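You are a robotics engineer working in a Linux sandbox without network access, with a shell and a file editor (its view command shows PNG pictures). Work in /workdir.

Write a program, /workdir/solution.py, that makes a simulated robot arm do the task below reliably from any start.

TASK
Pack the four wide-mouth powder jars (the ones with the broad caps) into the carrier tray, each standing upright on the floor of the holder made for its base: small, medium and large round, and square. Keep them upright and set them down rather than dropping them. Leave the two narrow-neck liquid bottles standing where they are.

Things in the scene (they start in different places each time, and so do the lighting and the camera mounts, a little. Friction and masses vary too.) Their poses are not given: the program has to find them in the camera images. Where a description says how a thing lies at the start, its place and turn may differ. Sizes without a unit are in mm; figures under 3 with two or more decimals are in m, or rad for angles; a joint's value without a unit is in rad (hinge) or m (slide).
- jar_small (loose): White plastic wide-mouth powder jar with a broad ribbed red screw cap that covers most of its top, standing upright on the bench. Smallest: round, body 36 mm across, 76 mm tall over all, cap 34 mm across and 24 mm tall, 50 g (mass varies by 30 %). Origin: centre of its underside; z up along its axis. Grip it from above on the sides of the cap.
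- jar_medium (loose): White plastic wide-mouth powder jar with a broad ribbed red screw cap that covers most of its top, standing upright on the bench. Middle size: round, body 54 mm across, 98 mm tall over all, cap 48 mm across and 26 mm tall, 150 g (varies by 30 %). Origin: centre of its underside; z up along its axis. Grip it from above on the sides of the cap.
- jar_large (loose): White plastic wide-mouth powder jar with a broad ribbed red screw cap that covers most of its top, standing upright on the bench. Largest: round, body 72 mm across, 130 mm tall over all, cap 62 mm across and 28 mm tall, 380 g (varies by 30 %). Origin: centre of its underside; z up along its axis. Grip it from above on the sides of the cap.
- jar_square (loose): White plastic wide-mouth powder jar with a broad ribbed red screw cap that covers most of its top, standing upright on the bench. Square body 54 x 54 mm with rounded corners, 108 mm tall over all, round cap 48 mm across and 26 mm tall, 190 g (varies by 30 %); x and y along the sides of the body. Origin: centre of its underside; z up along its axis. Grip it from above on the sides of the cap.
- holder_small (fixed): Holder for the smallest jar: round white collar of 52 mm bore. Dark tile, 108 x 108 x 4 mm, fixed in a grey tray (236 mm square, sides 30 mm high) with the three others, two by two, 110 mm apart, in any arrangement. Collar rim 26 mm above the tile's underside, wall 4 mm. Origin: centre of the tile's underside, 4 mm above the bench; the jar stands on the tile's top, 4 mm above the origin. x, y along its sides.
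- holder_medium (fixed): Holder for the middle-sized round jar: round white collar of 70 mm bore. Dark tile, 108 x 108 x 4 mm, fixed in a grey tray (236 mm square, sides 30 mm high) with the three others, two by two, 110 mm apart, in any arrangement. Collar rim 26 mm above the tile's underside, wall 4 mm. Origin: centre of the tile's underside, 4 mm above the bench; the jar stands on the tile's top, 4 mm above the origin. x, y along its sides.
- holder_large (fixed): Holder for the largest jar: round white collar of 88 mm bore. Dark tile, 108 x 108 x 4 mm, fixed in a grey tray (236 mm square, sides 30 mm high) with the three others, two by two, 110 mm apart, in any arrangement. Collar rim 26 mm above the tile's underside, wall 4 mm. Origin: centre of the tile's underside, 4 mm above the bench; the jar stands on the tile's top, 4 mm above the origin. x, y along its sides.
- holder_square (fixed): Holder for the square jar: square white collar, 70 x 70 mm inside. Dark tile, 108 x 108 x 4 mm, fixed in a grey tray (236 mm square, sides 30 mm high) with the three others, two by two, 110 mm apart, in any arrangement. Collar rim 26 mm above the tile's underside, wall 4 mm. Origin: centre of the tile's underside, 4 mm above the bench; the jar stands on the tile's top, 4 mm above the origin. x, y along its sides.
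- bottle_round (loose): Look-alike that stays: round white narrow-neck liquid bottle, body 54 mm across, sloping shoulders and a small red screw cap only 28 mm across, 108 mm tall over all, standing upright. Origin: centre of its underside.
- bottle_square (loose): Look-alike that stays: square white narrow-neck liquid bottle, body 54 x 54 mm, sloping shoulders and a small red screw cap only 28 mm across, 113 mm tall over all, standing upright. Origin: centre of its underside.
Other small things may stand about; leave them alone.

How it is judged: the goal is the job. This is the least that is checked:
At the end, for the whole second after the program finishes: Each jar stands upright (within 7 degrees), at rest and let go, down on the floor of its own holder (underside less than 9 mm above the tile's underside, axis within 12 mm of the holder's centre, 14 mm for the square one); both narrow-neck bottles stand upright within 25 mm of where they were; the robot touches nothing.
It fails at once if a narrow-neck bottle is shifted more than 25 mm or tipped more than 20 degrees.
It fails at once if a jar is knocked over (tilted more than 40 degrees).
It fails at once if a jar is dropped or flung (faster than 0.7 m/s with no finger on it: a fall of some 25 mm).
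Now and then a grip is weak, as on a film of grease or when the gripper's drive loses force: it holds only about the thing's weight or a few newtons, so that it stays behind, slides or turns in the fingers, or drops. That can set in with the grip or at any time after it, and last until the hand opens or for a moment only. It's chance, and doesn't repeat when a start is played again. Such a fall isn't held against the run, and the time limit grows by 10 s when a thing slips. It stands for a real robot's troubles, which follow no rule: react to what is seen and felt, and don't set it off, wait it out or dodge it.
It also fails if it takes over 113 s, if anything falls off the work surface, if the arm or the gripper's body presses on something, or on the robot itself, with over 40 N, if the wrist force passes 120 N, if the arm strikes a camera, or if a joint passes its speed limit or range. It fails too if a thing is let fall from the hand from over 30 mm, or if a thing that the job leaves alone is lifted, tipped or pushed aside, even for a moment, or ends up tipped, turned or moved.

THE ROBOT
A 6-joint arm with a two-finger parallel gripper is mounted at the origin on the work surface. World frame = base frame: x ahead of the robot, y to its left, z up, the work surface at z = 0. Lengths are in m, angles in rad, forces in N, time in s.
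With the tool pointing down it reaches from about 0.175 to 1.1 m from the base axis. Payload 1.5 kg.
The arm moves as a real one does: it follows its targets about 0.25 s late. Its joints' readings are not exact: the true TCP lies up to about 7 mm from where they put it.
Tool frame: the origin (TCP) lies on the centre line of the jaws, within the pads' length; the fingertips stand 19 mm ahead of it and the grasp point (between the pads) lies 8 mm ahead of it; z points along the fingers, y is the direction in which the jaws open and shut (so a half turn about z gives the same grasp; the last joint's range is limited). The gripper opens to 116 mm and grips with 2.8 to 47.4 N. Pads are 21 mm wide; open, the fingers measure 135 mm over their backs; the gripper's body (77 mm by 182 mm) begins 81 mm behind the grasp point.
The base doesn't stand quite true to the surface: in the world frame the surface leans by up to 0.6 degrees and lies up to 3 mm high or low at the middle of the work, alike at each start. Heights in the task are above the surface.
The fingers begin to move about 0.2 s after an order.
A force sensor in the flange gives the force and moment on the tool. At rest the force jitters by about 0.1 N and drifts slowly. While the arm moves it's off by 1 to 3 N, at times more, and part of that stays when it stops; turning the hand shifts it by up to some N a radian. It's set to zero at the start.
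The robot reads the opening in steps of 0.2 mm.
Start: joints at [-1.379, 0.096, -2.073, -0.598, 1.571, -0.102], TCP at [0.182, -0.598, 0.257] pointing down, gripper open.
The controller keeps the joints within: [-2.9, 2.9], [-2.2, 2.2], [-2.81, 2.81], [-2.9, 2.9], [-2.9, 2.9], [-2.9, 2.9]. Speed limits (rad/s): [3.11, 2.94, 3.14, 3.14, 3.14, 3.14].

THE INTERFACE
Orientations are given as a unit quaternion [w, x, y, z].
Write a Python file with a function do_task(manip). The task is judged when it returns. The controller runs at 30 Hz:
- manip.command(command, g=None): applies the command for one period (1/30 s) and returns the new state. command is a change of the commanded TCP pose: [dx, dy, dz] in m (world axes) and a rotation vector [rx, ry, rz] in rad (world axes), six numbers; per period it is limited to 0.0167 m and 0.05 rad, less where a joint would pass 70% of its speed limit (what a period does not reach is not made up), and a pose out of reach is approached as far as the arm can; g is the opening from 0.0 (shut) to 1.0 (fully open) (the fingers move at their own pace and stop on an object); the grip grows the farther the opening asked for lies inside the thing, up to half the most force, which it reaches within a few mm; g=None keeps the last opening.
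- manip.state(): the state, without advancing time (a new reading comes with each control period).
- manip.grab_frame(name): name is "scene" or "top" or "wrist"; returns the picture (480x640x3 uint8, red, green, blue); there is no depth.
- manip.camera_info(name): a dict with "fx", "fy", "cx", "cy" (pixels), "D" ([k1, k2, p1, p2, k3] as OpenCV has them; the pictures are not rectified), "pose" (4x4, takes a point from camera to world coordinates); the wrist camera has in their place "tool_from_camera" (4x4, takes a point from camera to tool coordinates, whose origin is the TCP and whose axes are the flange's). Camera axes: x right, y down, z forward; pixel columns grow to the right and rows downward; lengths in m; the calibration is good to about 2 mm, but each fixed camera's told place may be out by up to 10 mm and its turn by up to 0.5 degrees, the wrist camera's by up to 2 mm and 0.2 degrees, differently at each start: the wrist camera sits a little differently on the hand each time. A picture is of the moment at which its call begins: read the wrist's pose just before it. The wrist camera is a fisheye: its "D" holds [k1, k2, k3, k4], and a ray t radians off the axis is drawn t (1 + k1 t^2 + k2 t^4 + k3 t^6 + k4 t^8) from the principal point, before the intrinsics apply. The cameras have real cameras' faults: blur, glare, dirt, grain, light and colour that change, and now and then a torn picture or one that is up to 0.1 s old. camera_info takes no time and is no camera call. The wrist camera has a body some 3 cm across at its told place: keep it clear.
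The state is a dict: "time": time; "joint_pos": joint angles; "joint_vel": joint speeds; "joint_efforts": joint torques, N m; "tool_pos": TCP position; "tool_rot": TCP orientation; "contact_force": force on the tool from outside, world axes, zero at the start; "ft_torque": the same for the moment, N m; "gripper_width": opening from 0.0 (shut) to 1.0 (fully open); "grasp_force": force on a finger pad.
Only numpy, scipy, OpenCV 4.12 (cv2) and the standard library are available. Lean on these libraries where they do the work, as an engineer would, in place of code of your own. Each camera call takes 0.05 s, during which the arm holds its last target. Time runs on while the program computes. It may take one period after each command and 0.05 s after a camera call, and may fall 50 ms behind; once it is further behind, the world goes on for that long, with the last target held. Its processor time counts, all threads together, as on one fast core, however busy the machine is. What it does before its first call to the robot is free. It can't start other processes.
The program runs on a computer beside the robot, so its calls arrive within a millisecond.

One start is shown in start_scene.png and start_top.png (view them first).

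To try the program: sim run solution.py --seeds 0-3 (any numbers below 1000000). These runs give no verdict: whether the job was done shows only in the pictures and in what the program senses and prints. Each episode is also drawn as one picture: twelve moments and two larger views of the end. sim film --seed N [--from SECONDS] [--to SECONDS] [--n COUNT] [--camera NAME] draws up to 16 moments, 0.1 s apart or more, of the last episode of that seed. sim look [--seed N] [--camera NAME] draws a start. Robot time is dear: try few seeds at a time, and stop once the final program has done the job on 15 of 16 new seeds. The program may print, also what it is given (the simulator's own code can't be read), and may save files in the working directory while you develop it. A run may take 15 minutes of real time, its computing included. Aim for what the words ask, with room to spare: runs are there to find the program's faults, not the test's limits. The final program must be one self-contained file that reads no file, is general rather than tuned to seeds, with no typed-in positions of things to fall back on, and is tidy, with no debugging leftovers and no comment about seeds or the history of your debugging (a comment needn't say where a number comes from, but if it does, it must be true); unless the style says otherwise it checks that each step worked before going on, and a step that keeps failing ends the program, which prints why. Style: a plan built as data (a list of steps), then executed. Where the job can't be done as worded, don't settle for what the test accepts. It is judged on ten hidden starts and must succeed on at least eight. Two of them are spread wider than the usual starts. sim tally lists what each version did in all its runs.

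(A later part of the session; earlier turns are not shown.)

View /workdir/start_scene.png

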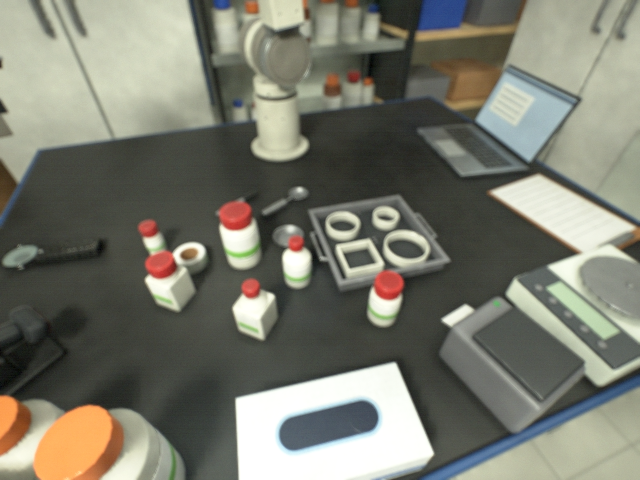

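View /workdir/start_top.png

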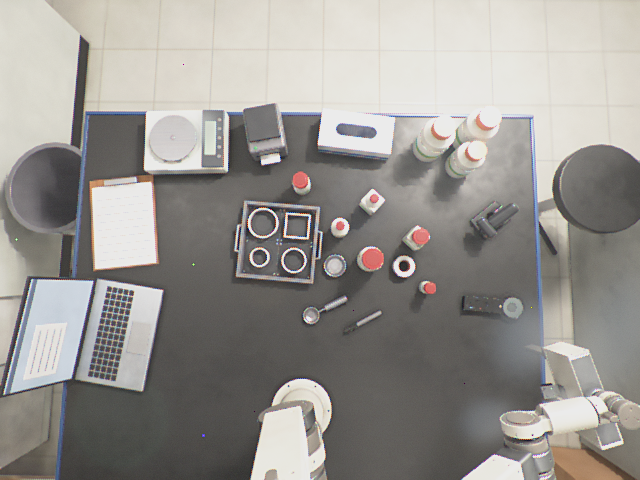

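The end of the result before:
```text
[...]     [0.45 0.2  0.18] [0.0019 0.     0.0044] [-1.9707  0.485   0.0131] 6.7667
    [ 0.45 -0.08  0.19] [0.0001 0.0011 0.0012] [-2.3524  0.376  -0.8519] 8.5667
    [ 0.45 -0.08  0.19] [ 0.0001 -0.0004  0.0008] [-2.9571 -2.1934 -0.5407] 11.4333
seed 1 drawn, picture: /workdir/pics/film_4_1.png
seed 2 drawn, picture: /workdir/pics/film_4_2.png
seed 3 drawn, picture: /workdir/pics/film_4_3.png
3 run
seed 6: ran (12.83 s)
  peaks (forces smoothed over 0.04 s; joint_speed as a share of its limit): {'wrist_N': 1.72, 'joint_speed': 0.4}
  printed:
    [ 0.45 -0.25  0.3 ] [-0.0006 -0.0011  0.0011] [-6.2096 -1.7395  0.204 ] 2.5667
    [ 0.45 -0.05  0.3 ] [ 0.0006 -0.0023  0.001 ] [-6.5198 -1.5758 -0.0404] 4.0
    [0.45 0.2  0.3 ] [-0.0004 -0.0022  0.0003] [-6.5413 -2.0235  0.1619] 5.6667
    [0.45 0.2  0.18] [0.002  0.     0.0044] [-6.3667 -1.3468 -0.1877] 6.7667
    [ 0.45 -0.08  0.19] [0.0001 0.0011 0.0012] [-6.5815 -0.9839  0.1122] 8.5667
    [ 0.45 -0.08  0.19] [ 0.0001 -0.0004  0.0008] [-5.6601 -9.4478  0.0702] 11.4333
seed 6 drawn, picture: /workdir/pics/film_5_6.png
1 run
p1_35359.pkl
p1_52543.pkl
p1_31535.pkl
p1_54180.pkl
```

```bash
cd /workdir; cat > v.py <<'E'
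import pickle,cv2,numpy as np,sys,glob,os
fs=sorted(glob.glob('d/p1_*'),key=os.path.getmtime)
for k,f in enumerate(fs):
    D=pickle.load(open(f,'rb'))
    w=[x[2][...,::-1] for x in D['fr'] if x[0]=='wrist'][::2]
    cv2.imwrite(f'm{k}.png',np.vstack([np.hstack(w[:3]),np.hstack(w[3:])]))
L=D['log']
for c,s in L[130:200:2]: print(round(s['time'],2),c.round(4),s['tool_pos'].round(4),s['contact_force'].round(2))
E
python3 v.py
```

View /workdir/m0.png

View /workdir/m1.png

View /workdir/m3.png

```text
4.77 [0.45   0.1312 0.3   ] [0.4497 0.0356 0.3002] [-5.9  -3.25  0.9 ]
4.83 [0.45  0.155 0.3  ] [0.4476 0.0608 0.2979] [-5.76 -2.01 -0.17]
4.9 [0.45   0.1741 0.3   ] [0.4463 0.0863 0.2964] [-6.39 -0.84 -1.19]
4.97 [0.45   0.1878 0.3   ] [0.4463 0.111  0.2965] [-6.21 -1.58  0.27]
5.03 [0.45  0.196 0.3  ] [0.4463 0.1336 0.2968] [-6.14 -1.1   0.57]
5.1 [0.45   0.1994 0.3   ] [0.446  0.1529 0.2969] [-5.5  -1.97 -0.32]
5.17 [0.45 0.2  0.3 ] [0.4454 0.1683 0.2968] [-6.46 -1.05 -0.26]
5.23 [0.45 0.2  0.3 ] [0.4448 0.1794 0.2967] [-6.86 -1.21 -0.75]
5.3 [0.45 0.2  0.3 ] [0.4449 0.1868 0.297 ] [-6.82 -1.08 -0.53]
5.37 [0.45 0.2  0.3 ] [0.446  0.1915 0.2979] [-6.42 -1.64 -0.16]
5.43 [0.45 0.2  0.3 ] [0.4473 0.1942 0.299 ] [-6.4  -1.51 -0.09]
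5.5 [0.45 0.2  0.3 ] [0.4483 0.1959 0.2997] [-6.42 -1.73  0.47]
5.57 [0.45 0.2  0.3 ] [0.449  0.1969 0.3001] [-6.63 -2.31  0.15]
5.63 [0.45 0.2  0.3 ] [0.4494 0.1975 0.3003] [-6.23 -1.69  0.13]
5.8 [0.45   0.2    0.2997] [0.4498 0.1986 0.3005] [-6.81 -2.07 -0.19]
5.87 [0.45  0.2   0.293] [0.4499 0.1988 0.3006] [-6.61 -1.9  -0.06]
5.93 [0.45   0.2    0.2748] [0.4504 0.1992 0.3005] [-6.86 -1.89  0.26]
6.0 [0.45   0.2    0.2475] [0.4528 0.2001 0.3003] [-6.95 -1.54  0.78]
6.07 [0.45   0.2    0.2181] [0.4561 0.2012 0.2954] [-6.97 -1.66  2.61]
6.13 [0.45   0.2    0.1946] [0.458  0.2018 0.2818] [-6.4  -1.41  2.26]
6.2 [0.45   0.2    0.1823] [0.4585 0.202  0.2613] [-7.35 -0.84  1.66]
6.27 [0.45 0.2  0.18] [0.4577 0.2017 0.2386] [-6.52 -1.44  1.08]
6.33 [0.45 0.2  0.18] [0.456  0.2012 0.2185] [-6.86 -1.18 -1.14]
6.4 [0.45 0.2  0.18] [0.4546 0.2008 0.2042] [-7.4  -1.32 -0.94]
6.47 [0.45 0.2  0.18] [0.4541 0.2007 0.1957] [-6.63 -1.95 -0.84]
6.53 [0.45 0.2  0.18] [0.454  0.2007 0.191 ] [-6.97 -1.74 -0.27]
6.6 [0.45 0.2  0.18] [0.4537 0.2006 0.1883] [-6.4  -1.78 -0.03]
6.67 [0.45 0.2  0.18] [0.453  0.2004 0.1864] [-6.47 -1.51  0.05]
6.73 [0.45 0.2  0.18] [0.4523 0.2001 0.185 ] [-6.22 -1.37  0.21]
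6.9 [0.45   0.1999 0.18  ] [0.4511 0.1998 0.1827] [-6.56 -1.62  0.4 ]
6.97 [0.45   0.1986 0.1801] [0.4508 0.1997 0.1822] [-6.37 -1.5   0.53]
7.03 [0.45   0.194  0.1802] [0.4506 0.1996 0.1818] [-6.53 -1.36  0.16]
7.1 [0.45   0.185  0.1805] [0.4501 0.1995 0.1814] [-6.73 -1.39  0.49]
7.17 [0.45  0.171 0.181] [0.4494 0.1984 0.1804] [-6.57 -1.14  0.62]
7.23 [0.45   0.1523 0.1817] [0.449  0.1939 0.1791] [-6.8  -0.49 -0.36]
```

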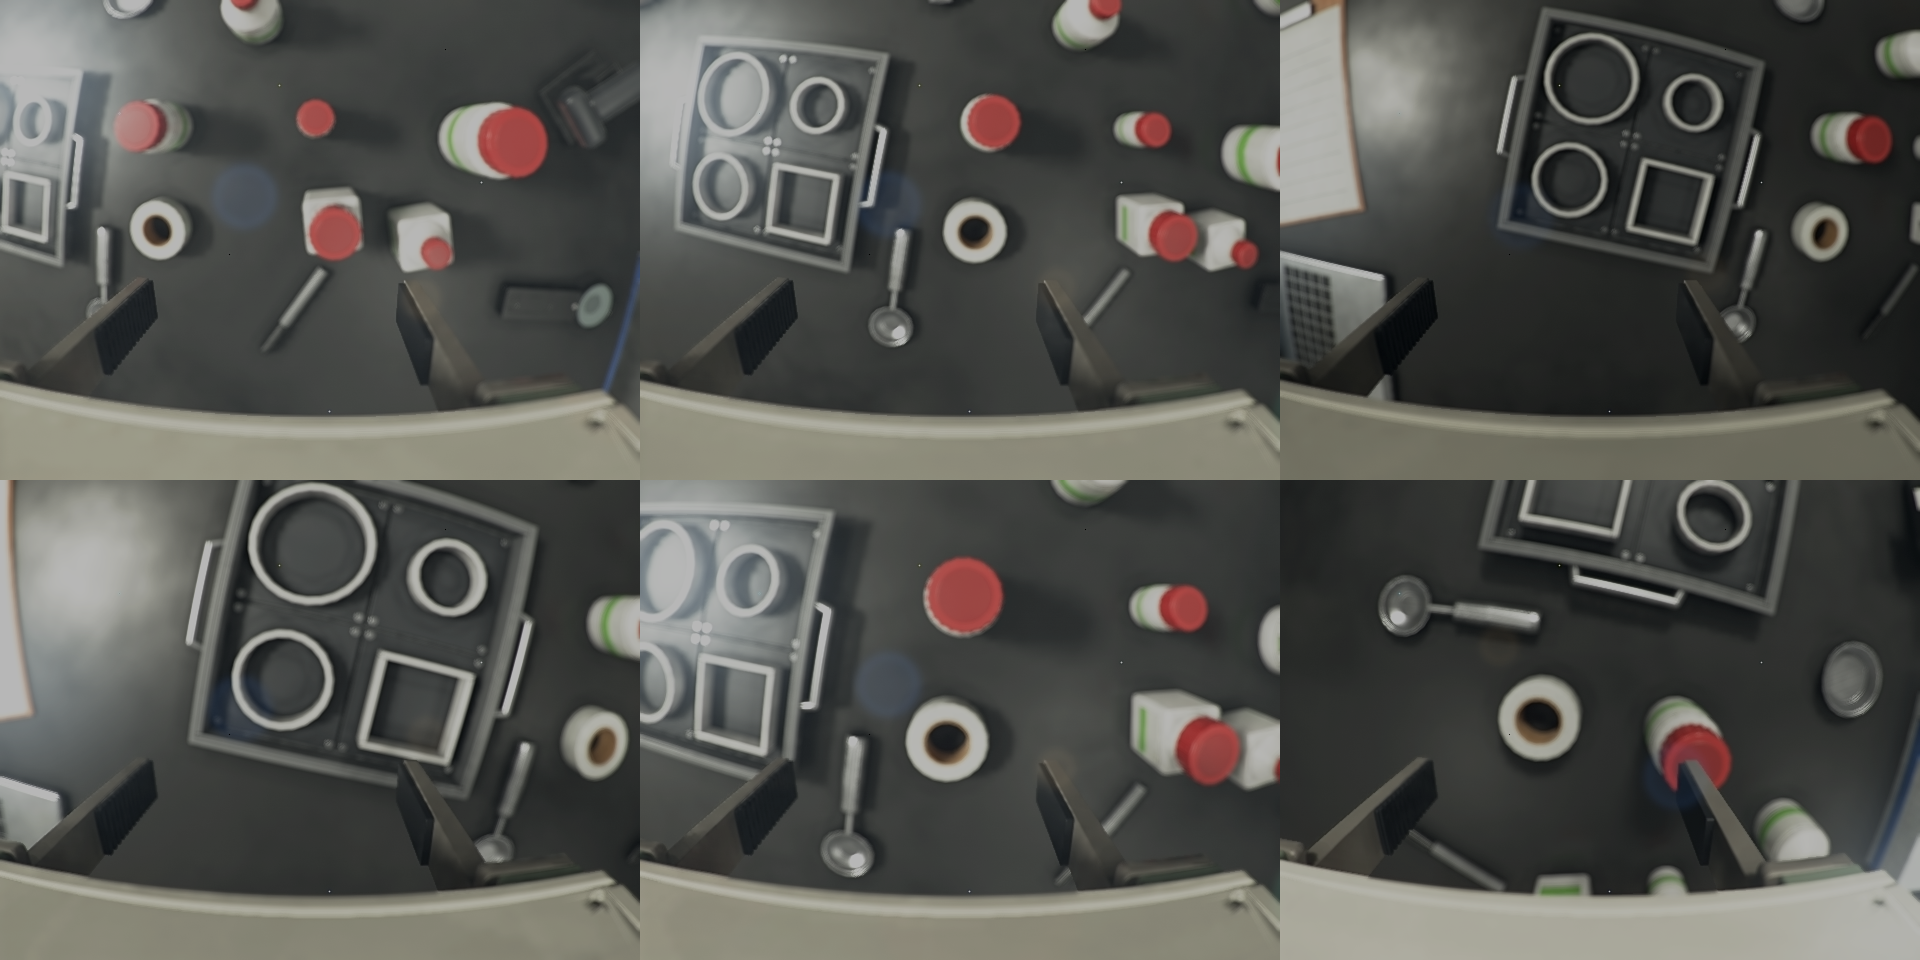

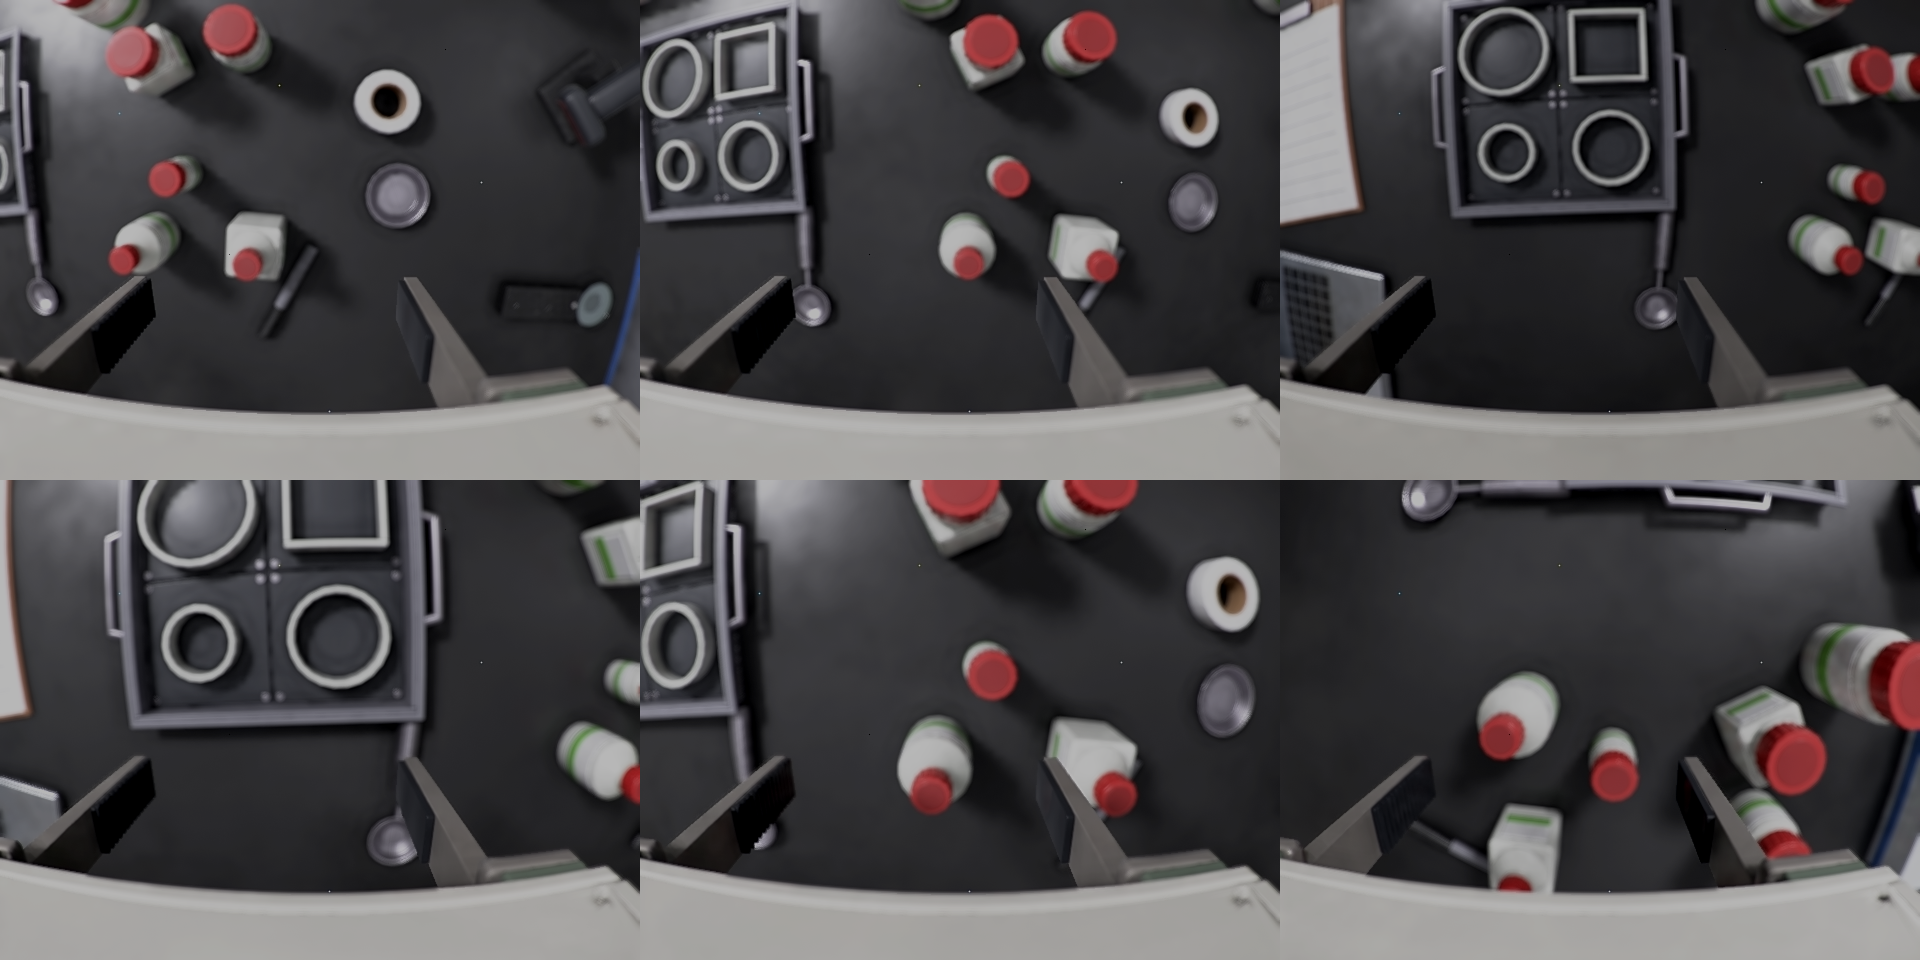

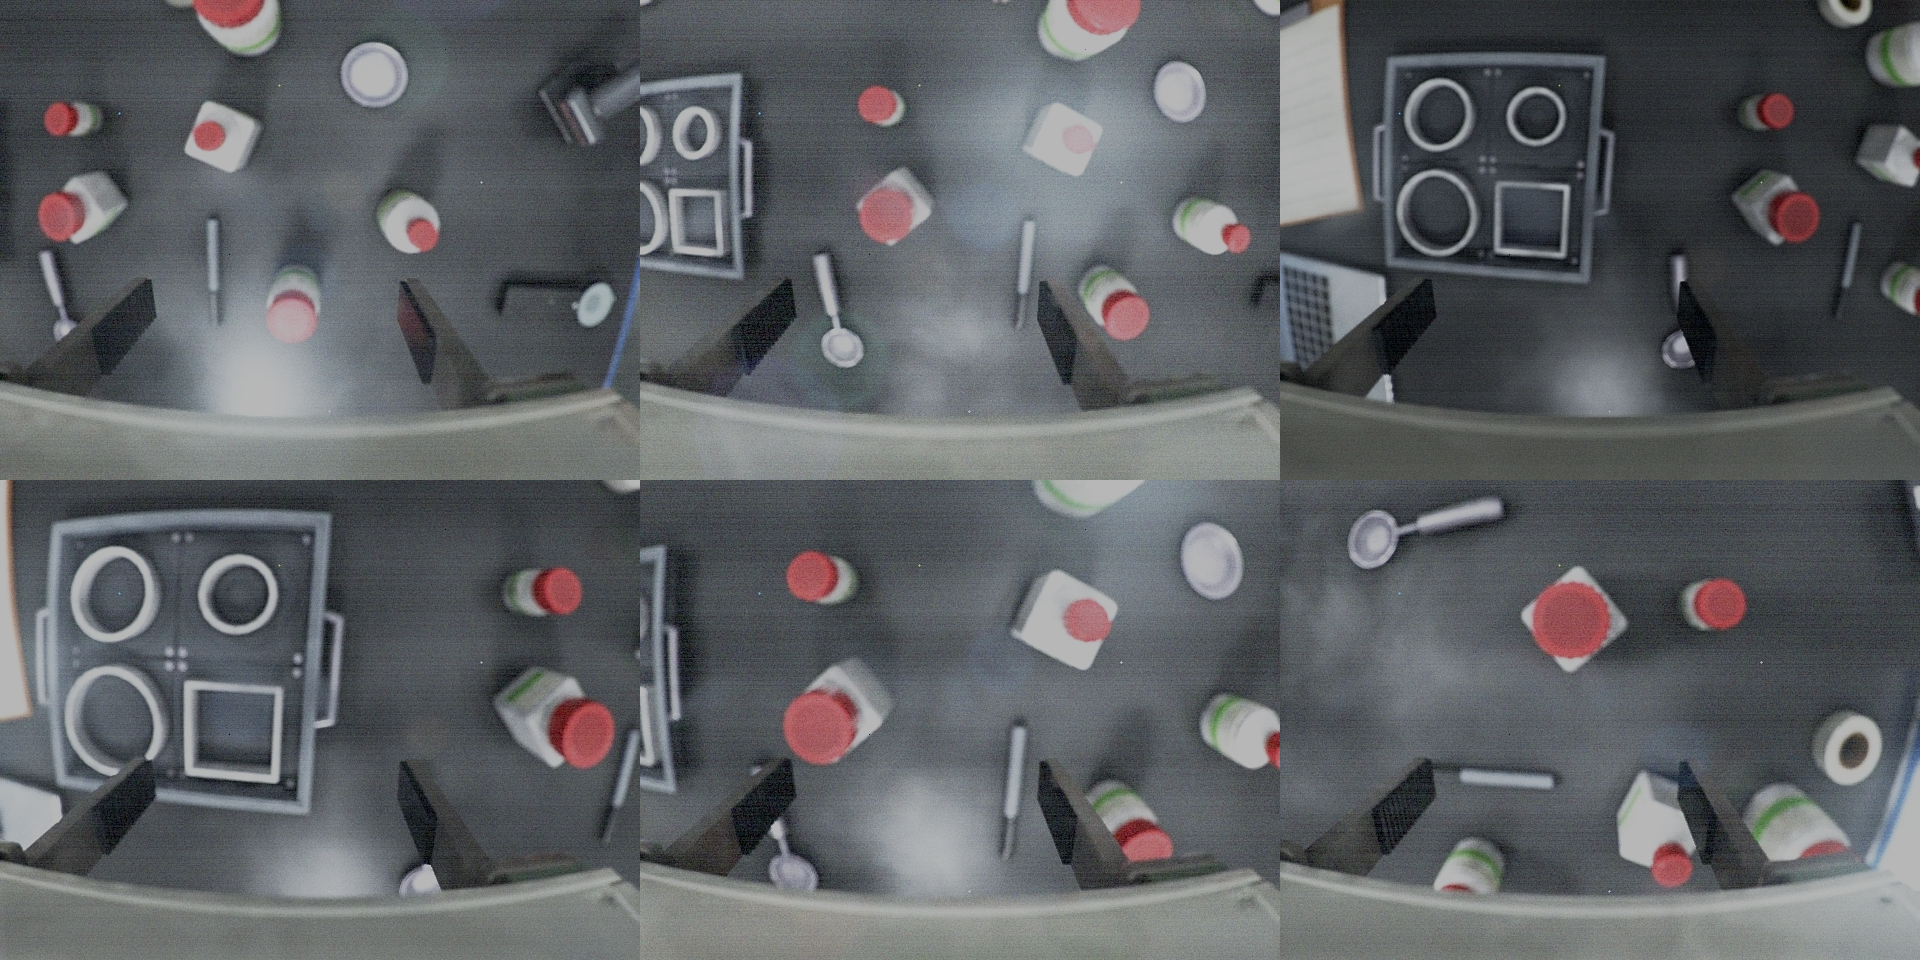

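```bash
cd /workdir; cat > part_a.py <<'E'
"""Pack the four wide-mouth powder jars into their holders in the carrier tray.

The overhead camera says roughly where to look; the wrist camera measures. The
job is a list of steps, built by the plan_* functions and run by execute().
Lengths are in m, angles in rad, forces in N, times in s.
"""
import itertools
from collections import namedtuple
from dataclasses import dataclass

import cv2
import numpy as np
from scipy.ndimage import map_coordinates
from scipy.optimize import least_squares, linear_sum_assignment
from scipy.sparse.csgraph import dijkstra
from scipy.spatial.transform import Rotation

cv2.setNumThreads(1)

# ------------------------------------------------------------------ the things

Kind = namedtuple("Kind", "body_r height cap_r cap_h square bore_r")
JARS = {
    "small": Kind(0.018, 0.076, 0.017, 0.024, False, 0.026),
    "medium": Kind(0.027, 0.098, 0.024, 0.026, False, 0.035),
    "large": Kind(0.036, 0.130, 0.031, 0.028, False, 0.044),
    "square": Kind(0.027, 0.108, 0.024, 0.026, True, 0.035),
}
BOTTLE = Kind(0.027, 0.1105, 0.014, 0.020, True, None)  # stands for either bottle
KINDS = {**JARS, "bottle": BOTTLE}
FLOOR_Z, RIM_Z, WALL = 0.008, 0.030, 0.004              # holder floor and rim above the bench
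CELLS = 0.055 * np.array([[1, 1], [-1, 1], [-1, -1], [1, -1]])


class StepFailed(Exception):
    """A step's check did not pass."""


def turn2(angle):
    c, s = np.cos(angle), np.sin(angle)
    return np.array([[c, -s], [s, c]])


def wrap(angle, period=2 * np.pi):
    return (angle + period / 2) % period - period / 2


def at_height(xy, z):
    xy = np.asarray(xy, float)
    return np.concatenate([xy, np.full(xy.shape[:-1] + (1,), z)], axis=-1)


def segment_distance(point, a, b):
    """Distance from point to the segments a-b (all broadcast against each other)."""
    ab = b - a
    t = np.sum((point - a) * ab, -1) / np.maximum(np.sum(ab * ab, -1), 1e-12)
    return np.linalg.norm(a + np.clip(t, 0, 1)[..., None] * ab - point, axis=-1)


@dataclass
class Thing:
    """A jar or bottle standing upright; top is the height of its cap's top."""
    kind: Kind
    xy: np.ndarray
    top: float
    yaw: float = 0.0

    @property
    def base(self):
        return self.top - self.kind.height

    @property
    def radius(self):
        return self.kind.body_r * (1.35 if self.kind.square else 1.0)


@dataclass
class Tray:
    """names[i] is the jar that belongs in CELLS[i]; bench is the height of the bench under it."""
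    xy: np.ndarray
    yaw: float
    names: tuple
    bench: float = 0.0

    def holder(self, name):
        return self.xy + turn2(self.yaw) @ CELLS[self.names.index(name)]


# ---------------------------------------------------------------------- vision

class View:
    """A picture together with the geometry of the camera that took it."""

    def __init__(self, image, info, tool=None):
        self.K = np.array([[info["fx"], 0, info["cx"]], [0, info["fy"], info["cy"]], [0, 0, 1.0]])
        self.D = np.asarray(info["D"], float)
        self.fisheye = tool is not None
        pose = tool @ info["tool_from_camera"] if self.fisheye else np.asarray(info["pose"])
        self.R, self.origin = pose[:3, :3], pose[:3, 3]
        self.rgb = cv2.GaussianBlur(image.astype(np.float32), (0, 0), 1.0 if self.fisheye else 0.7)
        self.grey = cv2.cvtColor(self.rgb, cv2.COLOR_RGB2GRAY)
        self.red = self.rgb[..., 0] - self.rgb[..., 1]

    def project(self, points):
        local = ((np.reshape(points, (-1, 3)) - self.origin) @ self.R)[None]
        model = cv2.fisheye if self.fisheye else cv2
        pixels = model.projectPoints(local, np.zeros(3), np.zeros(3), self.K, self.D)[0]
        return pixels.reshape(np.shape(points)[:-1] + (2,))

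    def rays(self, pixels):
        model = cv2.fisheye if self.fisheye else cv2
        flat = model.undistortPoints(np.asarray(pixels, float).reshape(-1, 1, 2), self.K, self.D)
        return at_height(flat.reshape(-1, 2), 1.0) @ self.R.T

    def hit(self, rays, z):
        """Where rays meet the level plane at height z."""
        return self.origin[:2] + rays[:, :2] * ((z - self.origin[2]) / rays[:, 2:])

    def sample(self, layer, pixels):
        """Values of a picture layer at pixels; NaN outside the picture."""
        return map_coordinates(layer, [pixels[..., 1], pixels[..., 0]], order=1, cval=np.nan)

    def plan_view(self, corner, shape, step, z):
        """The grey picture redrawn on a level grid: [i, j] shows corner + step * (i, j)."""
        sparse = 8
        i, j = ((np.arange(n // sparse) + 0.5) * sparse - 0.5 for n in shape)
        grid = corner + step * np.stack(np.meshgrid(i, j, indexing="ij"), -1)
        pixels = cv2.resize(self.project(at_height(grid, z)).astype(np.float32), shape[::-1])
        return cv2.remap(self.grey, pixels, None, cv2.INTER_LINEAR, borderMode=cv2.BORDER_REPLICATE)


Blob = namedtuple("Blob", "view rays")  # the rays through the outline of a red patch


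def red_blobs(view):
    """Outlines of the red (not orange or brown) patches that lie wholly in the picture."""
    red = view.red - np.median(view.red[::8, ::8])
    mask = cv2.morphologyEx((red > 20).astype(np.uint8), cv2.MORPH_OPEN, np.ones((3, 3), np.uint8))
    count, labels, stats, _ = cv2.connectedComponentsWithStats(mask)
    blobs = []
    for label in range(1, count):
        x, y, w, h, area = stats[label]
        if area < (250 if view.fisheye else 30) or min(x, y, 640 - x - w, 480 - y - h) < 2:
            continue
        x0, y0 = max(x - 4, 0), max(y - 4, 0)
        box = np.s_[y0:y + h + 4, x0:x + w + 4]
        inside = labels[box] == label
        r, g, b = np.median(view.rgb[box][inside], axis=0)
        if g - b > 0.4 * (r - g):
            continue
        patch = red[box] * cv2.dilate(inside.astype(np.uint8), np.ones((7, 7), np.uint8))
        fine = cv2.resize(patch, None, fx=3, fy=3) > 0.5 * np.median(red[box][inside])
        contours, _ = cv2.findContours(fine.astype(np.uint8), cv2.RETR_EXTERNAL, cv2.CHAIN_APPROX_NONE)
        outline = max(contours, key=cv2.contourArea)[:, 0]
        outline = outline[::max(1, len(outline) // 60)]
        blobs.append(Blob(view, view.rays((outline + 0.5) / 3 - 0.5 + (x0, y0))))
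    return blobs


def cap_misfit(blob, xy, top, radius, height):
    """How far each outline ray passes outside an upright cylinder (zero on its silhouette)."""
    upper, lower = blob.view.hit(blob.rays, top), blob.view.hit(blob.rays, top - height)
    return segment_distance(xy, upper, lower) - radius


def blob_place(blob, z):
    """Centre and radius of a blob laid on the plane at height z."""
    (x, y), sides, _ = cv2.minAreaRect((1000 * blob.view.hit(blob.rays, z)).astype(np.float32))
    return np.array([x, y]) / 1000, min(sides) / 2000


CapFit = namedtuple("CapFit", "xy top radius share")  # share: part of the outline that fits


def fit_cap(blobs, kind, top, top_sigma, radius_sigma):
    """Fit an upright cap to its outlines, with priors on its height and radius."""
    def misfit(p):
        return np.concatenate([cap_misfit(b, p[:2], p[2], p[3], kind.cap_h) for b in blobs])

    def residuals(p):
        priors = [(p[2] - top) / top_sigma, (p[3] - kind.cap_r) / radius_sigma]
        scaled = misfit(p) / 0.0007
        return np.concatenate([0.4 * np.sign(scaled) * np.sqrt(np.log1p(scaled ** 2)), priors])

    xy = np.mean([blob_place(b, top - kind.cap_h / 2)[0] for b in blobs], axis=0)
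    p = least_squares(residuals, [*xy, top, kind.cap_r], x_scale=0.001, ftol=1e-4, max_nfev=30).x
    return CapFit(p[:2], p[2], p[3], np.mean(np.abs(misfit(p)) < 0.0015))


def likeliest_kind(blob):
    """The kind whose cap would look this large, and where it would then stand."""
    places = [(kind, *blob_place(blob, kind.height - kind.cap_h / 3)) for kind in KINDS.values()]
    kind, xy, radius = min(places, key=lambda p: abs(np.log(p[2] / p[0].cap_r + 1e-9)))
    return (kind, xy) if 0.75 < radius / kind.cap_r < 1.25 else (None, xy)


def group_blobs(blobs):
    """Group cap-sized blobs from several views by the place they show."""
    groups = []
    for blob in blobs:
        kind, xy = likeliest_kind(blob)
        if kind is None or not within_reach(xy):
            continue
        group = min(groups, key=lambda g: np.linalg.norm(g[0] - xy), default=None)
        if group is None or np.linalg.norm(group[0] - xy) > 0.045:
            groups.append((xy, kind, [blob]))
        else:
            group[2].append(blob)
    return groups


def triangulate_cap(blobs, kind):
    """Place, height and radius of a cap from its clean outlines; None without two views apart."""
    blobs = [b for b in blobs if fit_cap([b], kind, kind.height, 0.001, 0.01).share > 0.8]
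    origins = np.array([b.view.origin for b in blobs])
    if len(blobs) < 2 or np.linalg.norm(np.ptp(origins, axis=0)) < 0.08:
        return None
    fit = fit_cap(blobs, kind, kind.height, 0.05, 0.02)
    return fit if fit.share > 0.6 else None


def body_contrast(views, thing, square, yaw):
    """Mean step in brightness across the silhouette the jar's body would have."""
    angles = np.linspace(0, 2 * np.pi, 24, endpoint=False) + np.pi / 24
    ring = np.stack([np.cos(angles), np.sin(angles)], 1)
    r = thing.kind.body_r
    section = np.sign(ring) * (r - CORNER_R) + CORNER_R * ring if square else r * ring
    section = thing.xy + section @ turn2(yaw).T
    shoulder = thing.top - thing.kind.cap_h - SHOULDER
    corners = np.vstack([at_height(section, thing.base + 0.002), at_height(section, shoulder)])
    steps = []
    for view in views:
        hull = cv2.convexHull(view.project(corners).astype(np.float32))[:, 0]
        sides = np.roll(hull, -1, axis=0) - hull
        lengths = np.linalg.norm(sides, axis=1)
        ends = np.cumsum(lengths)
        along = np.linspace(0, ends[-1], 80, endpoint=False)
        k = np.searchsorted(ends, along, side="right")
        tangents = sides[k] / lengths[k, None]
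        points = hull[k] + tangents * (along - ends[k] + lengths[k])[:, None]
        outward = 2.5 * tangents[:, ::-1] * (1, -1)
        step = view.sample(view.grey, points - outward) - view.sample(view.grey, points + outward)
        steps.append(np.where(view.sample(view.red, points) < 20, np.clip(step, -20, 60), 0))
    return np.nan_to_num(steps).mean()


def square_yaw(views, thing):
    """The best turn for a square body, and by how much it fits better than a round body."""
    yaws = np.radians(np.arange(0, 90, 3))
    scores = np.array([body_contrast(views, thing, True, yaw) for yaw in yaws])
    weights = np.maximum(scores - (scores.max() - 0.25 * np.ptp(scores)), 0) + 1e-9
    yaw = np.angle(np.sum(weights * np.exp(4j * yaws))) / 4
    return yaw, scores.max() - body_contrast(views, thing, False, 0.0)


def collar_outline(name, offset, count=48):
    """Points on a collar, offset outward from its bore, and their outward normals."""
    half = JARS[name].bore_r + offset
    if JARS[name].square:
        along = np.linspace(-0.85, 0.85, count // 4)
        side = half * np.stack([np.ones_like(along), along], 1)
        turns = [turn2(k * np.pi / 2) for k in range(4)]
        return np.vstack([side @ t.T for t in turns]), np.repeat([t[:, 0] for t in turns], len(along), 0)
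    angles = np.linspace(0, 2 * np.pi, count, endpoint=False)
    normals = np.stack([np.cos(angles), np.sin(angles)], 1)
    return half * normals, normals


def collar_kernel(name, yaw, step):
    """A filter that answers to a thin bright collar on a darker ground."""
    n = int(0.06 / step)
    kernel = np.zeros((2 * n + 1, 2 * n + 1), np.float32)
    for offset, weight in ((WALL / 2, 1.0), (WALL / 2 - 0.008, -0.5), (WALL / 2 + 0.008, -0.5)):
        points = collar_outline(name, offset, 240)[0] @ turn2(yaw).T
        np.add.at(kernel, tuple(np.rint(points / step + n).astype(int).T), weight / len(points))
    return kernel


def find_tray(view, centre, size, step):
    """Search a level patch for the four collars; returns the tray and its weakest collar's score."""
    shape = tuple(8 * int(s / step / 8) for s in size)
    corner = np.asarray(centre) - step * np.array(shape) / 2
    grey = view.plan_view(corner, shape, step, RIM_Z - 0.004)
    width = 2 * int(0.008 / step) + 3
    ridges = cv2.morphologyEx(grey, cv2.MORPH_TOPHAT, np.ones((width, width), np.uint8))
    ridges = cv2.GaussianBlur(ridges / (ridges + 40), (0, 0), 0.7)

    def answer(name, yaw):
        return cv2.dilate(cv2.filter2D(ridges, -1, collar_kernel(name, yaw, step)), np.ones((2, 2), np.uint8))

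    answers = {name: answer(name, 0.0) for name in JARS}
    best = (-np.inf, None, None)
    for yaw in np.radians(np.arange(-45, 45, 3)):
        answers["square"] = answer("square", yaw)
        stack = np.array(list(answers.values()))
        any_collar = np.sqrt(np.maximum(stack.max(axis=0), 0))
        shifts = np.rint(CELLS @ turn2(yaw).T / step).astype(int)
        total = sum(np.roll(any_collar, -shift, (0, 1)) for shift in shifts)
        peak = np.array(np.unravel_index(total.argmax(), shape))
        table = np.array([stack[:, i, j] for i, j in (peak + shifts) % shape])
        cells, kinds = linear_sum_assignment(table, maximize=True)
        scores = table[cells, kinds]
        merit = scores.mean() + scores.min()
        if merit > best[0]:
            names = tuple(list(answers)[k] for k in kinds)
            best = (merit, Tray(corner + step * (peak - 0.5), yaw, names), scores.min())
    return best[1:]


def refine_tray(views, tray, fit_height=False):
    """Fit the tray to the rim edges seen against the dark tiles; also returns how many fit."""
    for search in (0.007, 0.004, 0.003):
        offsets = np.arange(-search, search + 1e-6, 0.0005)
        rows, gaps = [], []
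        for view, name, outer in itertools.product(views, tray.names, (False, True)):
            points, normals = (a @ turn2(tray.yaw).T for a in collar_outline(name, WALL * outer))
            points, to_dark = points + tray.holder(name), normals * (1 if outer else -1)
            lean = np.sum((points - view.origin[:2]) * to_dark, 1) / (view.origin[2] - RIM_Z)
            probes = points[:, None] + offsets[:, None] * to_dark[:, None]
            profile = view.sample(view.grey, view.project(at_height(probes, tray.bench + RIM_Z)))
            fall = np.nan_to_num(profile[:, :-2] - profile[:, 2:])
            k = fall.argmax(axis=1)
            # Where an edge faces the camera, the collar's white wall shows beyond it.
            good = (lean > -0.03) & (fall.max(axis=1) > 6) & (k > 0) & (k < fall.shape[1] - 1)
            arm = points - tray.xy
            swing = arm[:, 0] * to_dark[:, 1] - arm[:, 1] * to_dark[:, 0]
            rows.append(np.column_stack([to_dark, swing, lean * fit_height, np.ones(len(k))])[good])
            gaps.append(offsets[k + 1][good])
        A, gap = np.vstack(rows), np.concatenate(gaps)
        prior = np.diag([0.2, 0.2, 0.02, 0.1, 3.0])  # the last unknown is how far blur swells an edge
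        A, gap = np.vstack([A, prior]), np.concatenate([gap, np.zeros(5)])
        p = least_squares(lambda p: A @ p - gap, np.zeros(5), lambda p: A.copy(), loss="cauchy",
                          f_scale=0.001, x_scale=0.001, gtol=1e-12).x
        tray = Tray(tray.xy + p[:2], tray.yaw + p[2], tray.names, tray.bench + p[3])
    return tray, int(np.sum(np.abs(A @ p - gap)[:-5] < 0.001))


def within_reach(xy):
    return 0.2 < np.linalg.norm(xy) < 0.95 and xy[0] > 0

CORNER_R=0.006
SHOULDER=0.008
E
cat > t1.py <<'E'
from part_a import *
import pickle,glob,os,time
np.set_printoptions(precision=4,suppress=True)
def T(s):
    q=s['tool_rot'];M=np.eye(4);M[:3,:3]=Rotation.from_quat([*q[1:],q[0]]).as_matrix();M[:3,3]=s['tool_pos'];return M
for f in sorted(glob.glob('d/p1_*'),key=os.path.getmtime):
    D=pickle.load(open(f,'rb'));print(f)
    top=View(np.median([x[2] for x in D['fr'] if x[0]=='top'],0),D['info']['top'])
    print([(g[0],g[1].cap_r) for g in group_blobs(red_blobs(top))])
    t=time.time();tr,s=find_tray(top,(0.5,0),(0.9,1.5),0.003);print(tr,s,time.time()-t)
    V=[View(x[2],D['info']['wrist'],T(x[1])) for x in D['fr'] if x[0]=='wrist'][1::2]
    t=time.time();tr,s=find_tray(V[2],tr.xy,(0.34,0.34),0.002);print(tr,s,time.time()-t)
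    for vs in ([V[2]],[V[3]],[V[1]],V[1:4]):
        t=time.time();print(refine_tray(vs,tr,True),time.time()-t)
    t=time.time()
    for xy,k,bl in group_blobs([b for v in V for b in red_blobs(v)]):
        fit=triangulate_cap(bl,k);print(xy,len(bl),fit)
        if fit and 0.021<fit.radius<0.027:
            th=Thing(JARS['square' if fit.top>0.103 else 'medium'],fit.xy,fit.top)
            print('   ',np.array(square_yaw([b.view for b in bl],th)),[np.array(square_yaw([b.view],th)).round(2) for b in bl])
    print(time.time()-t)
E
python3 t1.py; python3 -c "
import cv2,numpy as np
a=cv2.imread('m0.png')[640:820,1090:1280];b=cv2.imread('m3.png')[620:800,460:650];c=cv2.imread('m0.png')[180:360,1730:1920];d=cv2.imread('m1.png')[640:820,1680:1870]
cv2.imwrite('m.png',cv2.resize(np.hstack([a,b,c,d]),None,fx=2.5,fy=2.5,interpolation=cv2.INTER_CUBIC))"
```

View /workdir/m.png

```text
d/p1_54180.pkl
[(array([ 0.6692, -0.2023]), 0.014), (array([ 0.5524, -0.1004]), 0.024), (array([ 0.5402, -0.4443]), 0.031), (array([ 0.5548, -0.2683]), 0.017), (array([ 0.4506, -0.2852]), 0.024), (array([ 0.4336, -0.3811]), 0.014)]
Tray(xy=array([0.5315, 0.1485]), yaw=np.float64(-0.20943951023931956), names=('large', 'medium', 'square', 'small'), bench=0.0) 0.47455075 0.22362661361694336
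Tray(xy=array([0.5185, 0.1415]), yaw=np.float64(-0.20943951023931956), names=('large', 'medium', 'square', 'small'), bench=0.0) 0.60183007 0.05377030372619629
(Tray(xy=array([0.5183, 0.1406]), yaw=np.float64(-0.21750166254196987), names=('large', 'medium', 'square', 'small'), bench=np.float64(-0.005187353091343474)), 219) 0.008518695831298828
(Tray(xy=array([0.5184, 0.1406]), yaw=np.float64(-0.21824367118941987), names=('large', 'medium', 'square', 'small'), bench=np.float64(-0.005337148744316738)), 216) 0.007544755935668945
(Tray(xy=array([0.5208, 0.1429]), yaw=np.float64(-0.21728313305890468), names=('large', 'medium', 'square', 'small'), bench=np.float64(-0.003039654092659536)), 186) 0.007440090179443359
(Tray(xy=array([0.5184, 0.1406]), yaw=np.float64(-0.21674609782478782), names=('large', 'medium', 'square', 'small'), bench=np.float64(-0.004669529629615919)), 465) 0.018230676651000977
[ 0.5408 -0.271 ] 3 CapFit(xy=array([ 0.5388, -0.2714]), top=np.float64(0.0742798322176928), radius=np.float64(0.015839669722452987), share=np.float64(0.8010471204188482))
[ 0.5381 -0.1103] 5 CapFit(xy=array([ 0.5371, -0.1051]), top=np.float64(0.10255905060601703), radius=np.float64(0.022558737297472584), share=np.float64(1.0))
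    [-0.2079 -8.665 ] [array([-0.41, -2.32]), array([ 0.4 , -9.48]), array([ 0.11, -5.42]), array([ -0.16, -15.12]), array([-0.6 ,  3.14])]
[ 0.5251 -0.4443] 1 None
[ 0.4349 -0.2883] 3 CapFit(xy=array([ 0.4356, -0.2879]), top=np.float64(0.10527330470254564), radius=np.float64(0.022337526444555375), share=np.float64(0.9238578680203046))
    [ 0.0941 26.4431] [array([ 0.11, 28.27]), array([ 0.08, 24.97]), array([ 0.09, 26.31])]
[ 0.4198 -0.3811] 2 CapFit(xy=array([ 0.4181, -0.3815]), top=np.float64(0.11029533411836423), radius=np.float64(0.012778560159889306), share=np.float64(0.8013698630136986))
0.12079405784606934
d/p1_31535.pkl
[(array([ 0.6996, -0.0434]), 0.031), (array([ 0.6284, -0.1992]), 0.024), (array([ 0.6162, -0.1055]), 0.024), (array([ 0.4892, -0.1294]), 0.017), (array([ 0.4145, -0.0882]), 0.014), (array([ 0.4125, -0.2154]), 0.014)]
Tray(xy=array([0.5675, 0.2205]), yaw=np.float64(0.05235987755982989), names=('large', 'small', 'medium', 'square'), bench=0.0) 0.45678875 0.22906827926635742
Tray(xy=array([0.5645, 0.2195]), yaw=np.float64(0.05235987755982989), names=('large', 'small', 'medium', 'square'), bench=0.0) 0.5704502 0.058998823165893555
(Tray(xy=array([0.5638, 0.2193]), yaw=np.float64(0.028314141305887455), names=('large', 'small', 'medium', 'square'), bench=np.float64(-0.0031519084289105066)), 200) 0.008924722671508789
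(Tray(xy=array([0.5641, 0.219 ]), yaw=np.float64(0.02857026985242358), names=('large', 'small', 'medium', 'square'), bench=np.float64(-0.0037932064826752864)), 160) 0.008002281188964844
(Tray(xy=array([0.5659, 0.2203]), yaw=np.float64(0.02782964024385549), names=('large', 'small', 'medium', 'square'), bench=np.float64(0.001294859011038891)), 177) 0.007755756378173828
(Tray(xy=array([0.5641, 0.2193]), yaw=np.float64(0.029862850102827354), names=('large', 'small', 'medium', 'square'), bench=np.float64(0.003915594412698591)), 341) 0.01899242401123047
[ 0.6215 -0.1972] 3 CapFit(xy=array([ 0.6217, -0.1946]), top=np.float64(0.10083871477853319), radius=np.float64(0.022372437553807214), share=np.float64(0.7846153846153846))
    [ 0.6498 -6.0207] [array([ 0.52, -9.52]), array([ 0.65, -8.72]), array([0.67, 1.45])]
[ 0.6088 -0.1017] 4 CapFit(xy=array([ 0.6095, -0.1009]), top=np.float64(0.10703552354326515), radius=np.float64(0.022163969513205897), share=np.float64(0.766497461928934))
    [ 0.4415 16.9912] [array([ 0.42, 17.07]), array([ 0.42, 19.07]), array([0.45, 7.67]), array([ 0.43, 24.38])]
[ 0.4862 -0.1228] 5 CapFit(xy=array([ 0.4841, -0.1241]), top=np.float64(0.07455223710536883), radius=np.float64(0.016728718915500807), share=np.float64(0.78125))
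[ 0.4129 -0.0846] 5 CapFit(xy=array([ 0.4109, -0.0829]), top=np.float64(0.10831004900885237), radius=np.float64(0.012734925773857304), share=np.float64(0.753125))
[ 0.4089 -0.2084] 3 CapFit(xy=array([ 0.409 , -0.2086]), top=np.float64(0.11247302041447411), radius=np.float64(0.012688467166310568), share=np.float64(0.9538461538461539))
0.14894390106201172
d/p1_52543.pkl
[(array([ 0.6452, -0.0134]), 0.031), (array([ 0.6498, -0.1168]), 0.024), (array([ 0.5365, -0.009 ]), 0.024), (array([ 0.5258, -0.1932]), 0.014), (array([ 0.4688, -0.0739]), 0.017), (array([ 0.4442, -0.3308]), 0.014)]
Tray(xy=array([0.5285, 0.2355]), yaw=np.float64(0.20943951023931956), names=('square', 'medium', 'small', 'large'), bench=0.0) 0.47274154 0.2319011688232422
Tray(xy=array([0.5335, 0.2205]), yaw=np.float64(0.20943951023931956), names=('square', 'medium', 'small', 'large'), bench=0.0) 0.5481279 0.059403181076049805
(Tray(xy=array([0.535, 0.22 ]), yaw=np.float64(0.21323064983721207), names=('square', 'medium', 'small', 'large'), bench=np.float64(-0.004958710014452406)), 223) 0.008491039276123047
(Tray(xy=array([0.5353, 0.2196]), yaw=np.float64(0.21203033191613121), names=('square', 'medium', 'small', 'large'), bench=np.float64(-0.004648528728222634)), 203) 0.00798940658569336
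(Tray(xy=array([0.5371, 0.2218]), yaw=np.float64(0.2096311813604997), names=('square', 'medium', 'small', 'large'), bench=np.float64(-0.0010982992841202693)), 176) 0.008337736129760742
(Tray(xy=array([0.5354, 0.2199]), yaw=np.float64(0.21429961047014554), names=('square', 'medium', 'small', 'large'), bench=np.float64(0.0014862157665248388)), 384) 0.01886463165283203
[ 0.5411 -0.0235] 6 CapFit(xy=array([ 0.5376, -0.0236]), top=np.float64(0.10842257325263628), radius=np.float64(0.022598945609069908), share=np.float64(0.7383419689119171))
    [ 0.2465 17.4866] [array([ 0.26, 16.75]), array([ 0.22, 27.42]), array([ 0.26, 11.41]), array([ 0.24, 13.85]), array([ 0.23, 13.89]), array([ 0.24, 22.79])]
[ 0.5297 -0.2084] 3 CapFit(xy=array([ 0.5281, -0.2076]), top=np.float64(0.10769335063499598), radius=np.float64(0.012784629548043177), share=np.float64(0.885))
[ 0.4719 -0.0869] 5 CapFit(xy=array([ 0.4703, -0.0873]), top=np.float64(0.07709479160104783), radius=np.float64(0.016346773113906102), share=np.float64(0.8669354838709677))
[ 0.4468 -0.3447] 2 CapFit(xy=array([ 0.4458, -0.3449]), top=np.float64(0.11056339773247831), radius=np.float64(0.012526807626427926), share=np.float64(0.828125))
[ 0.6475 -0.1226] 2 None
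[ 0.6461 -0.0288] 1 None
0.12150311470031738
d/p1_35359.pkl
[(array([ 0.6536, -0.1974]), 0.031), (array([0.5547, 0.0027]), 0.017), (array([ 0.5265, -0.1787]), 0.014), (array([ 0.4544, -0.0106]), 0.024), (array([ 0.4393, -0.37  ]), 0.014), (array([ 0.3514, -0.2494]), 0.024)]
Tray(xy=array([0.4895, 0.2985]), yaw=np.float64(-0.05235987755982989), names=('medium', 'large', 'square', 'small'), bench=0.0) 0.42838213 0.2369394302368164
Tray(xy=array([0.4925, 0.2995]), yaw=np.float64(-0.05235987755982989), names=('medium', 'large', 'square', 'small'), bench=0.0) 0.5058823 0.05963420867919922
(Tray(xy=array([0.4937, 0.2993]), yaw=np.float64(-0.07314189648946064), names=('medium', 'large', 'square', 'small'), bench=np.float64(-0.0028721574053951772)), 192) 0.008553266525268555
(Tray(xy=array([0.4939, 0.2989]), yaw=np.float64(-0.07459927485265762), names=('medium', 'large', 'square', 'small'), bench=np.float64(-0.0026194971139258867)), 191) 0.008567094802856445
(Tray(xy=array([0.4957, 0.3007]), yaw=np.float64(-0.06972030022238299), names=('medium', 'large', 'square', 'small'), bench=np.float64(0.0009241082992899341)), 98) 0.0077130794525146484
(Tray(xy=array([0.4938, 0.2992]), yaw=np.float64(-0.0739206227888631), names=('medium', 'large', 'square', 'small'), bench=np.float64(-0.0026985796234179405)), 417) 0.0184938907623291
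[0.5576 0.0021] 6 CapFit(xy=array([0.5549, 0.0019]), top=np.float64(0.07889762518853594), radius=np.float64(0.015942430560153383), share=np.float64(0.6915887850467289))
[ 0.5263 -0.1788] 4 CapFit(xy=array([ 0.5244, -0.1792]), top=np.float64(0.10920267684460847), radius=np.float64(0.012517353796840302), share=np.float64(0.6988847583643123))
[ 0.4584 -0.0095] 6 CapFit(xy=array([ 0.4554, -0.0104]), top=np.float64(0.11095134574064154), radius=np.float64(0.022360947237245115), share=np.float64(0.6822429906542056))
    [ 0.6863 19.0866] [array([ 0.71, 19.21]), array([ 0.68, 20.46]), array([ 0.71, 17.86]), array([ 0.68, 18.33]), array([ 0.67, 15.25]), array([ 0.69, 24.15])]
[ 0.4376 -0.3669] 2 None
[ 0.357  -0.2494] 3 None
0.13985705375671387
```

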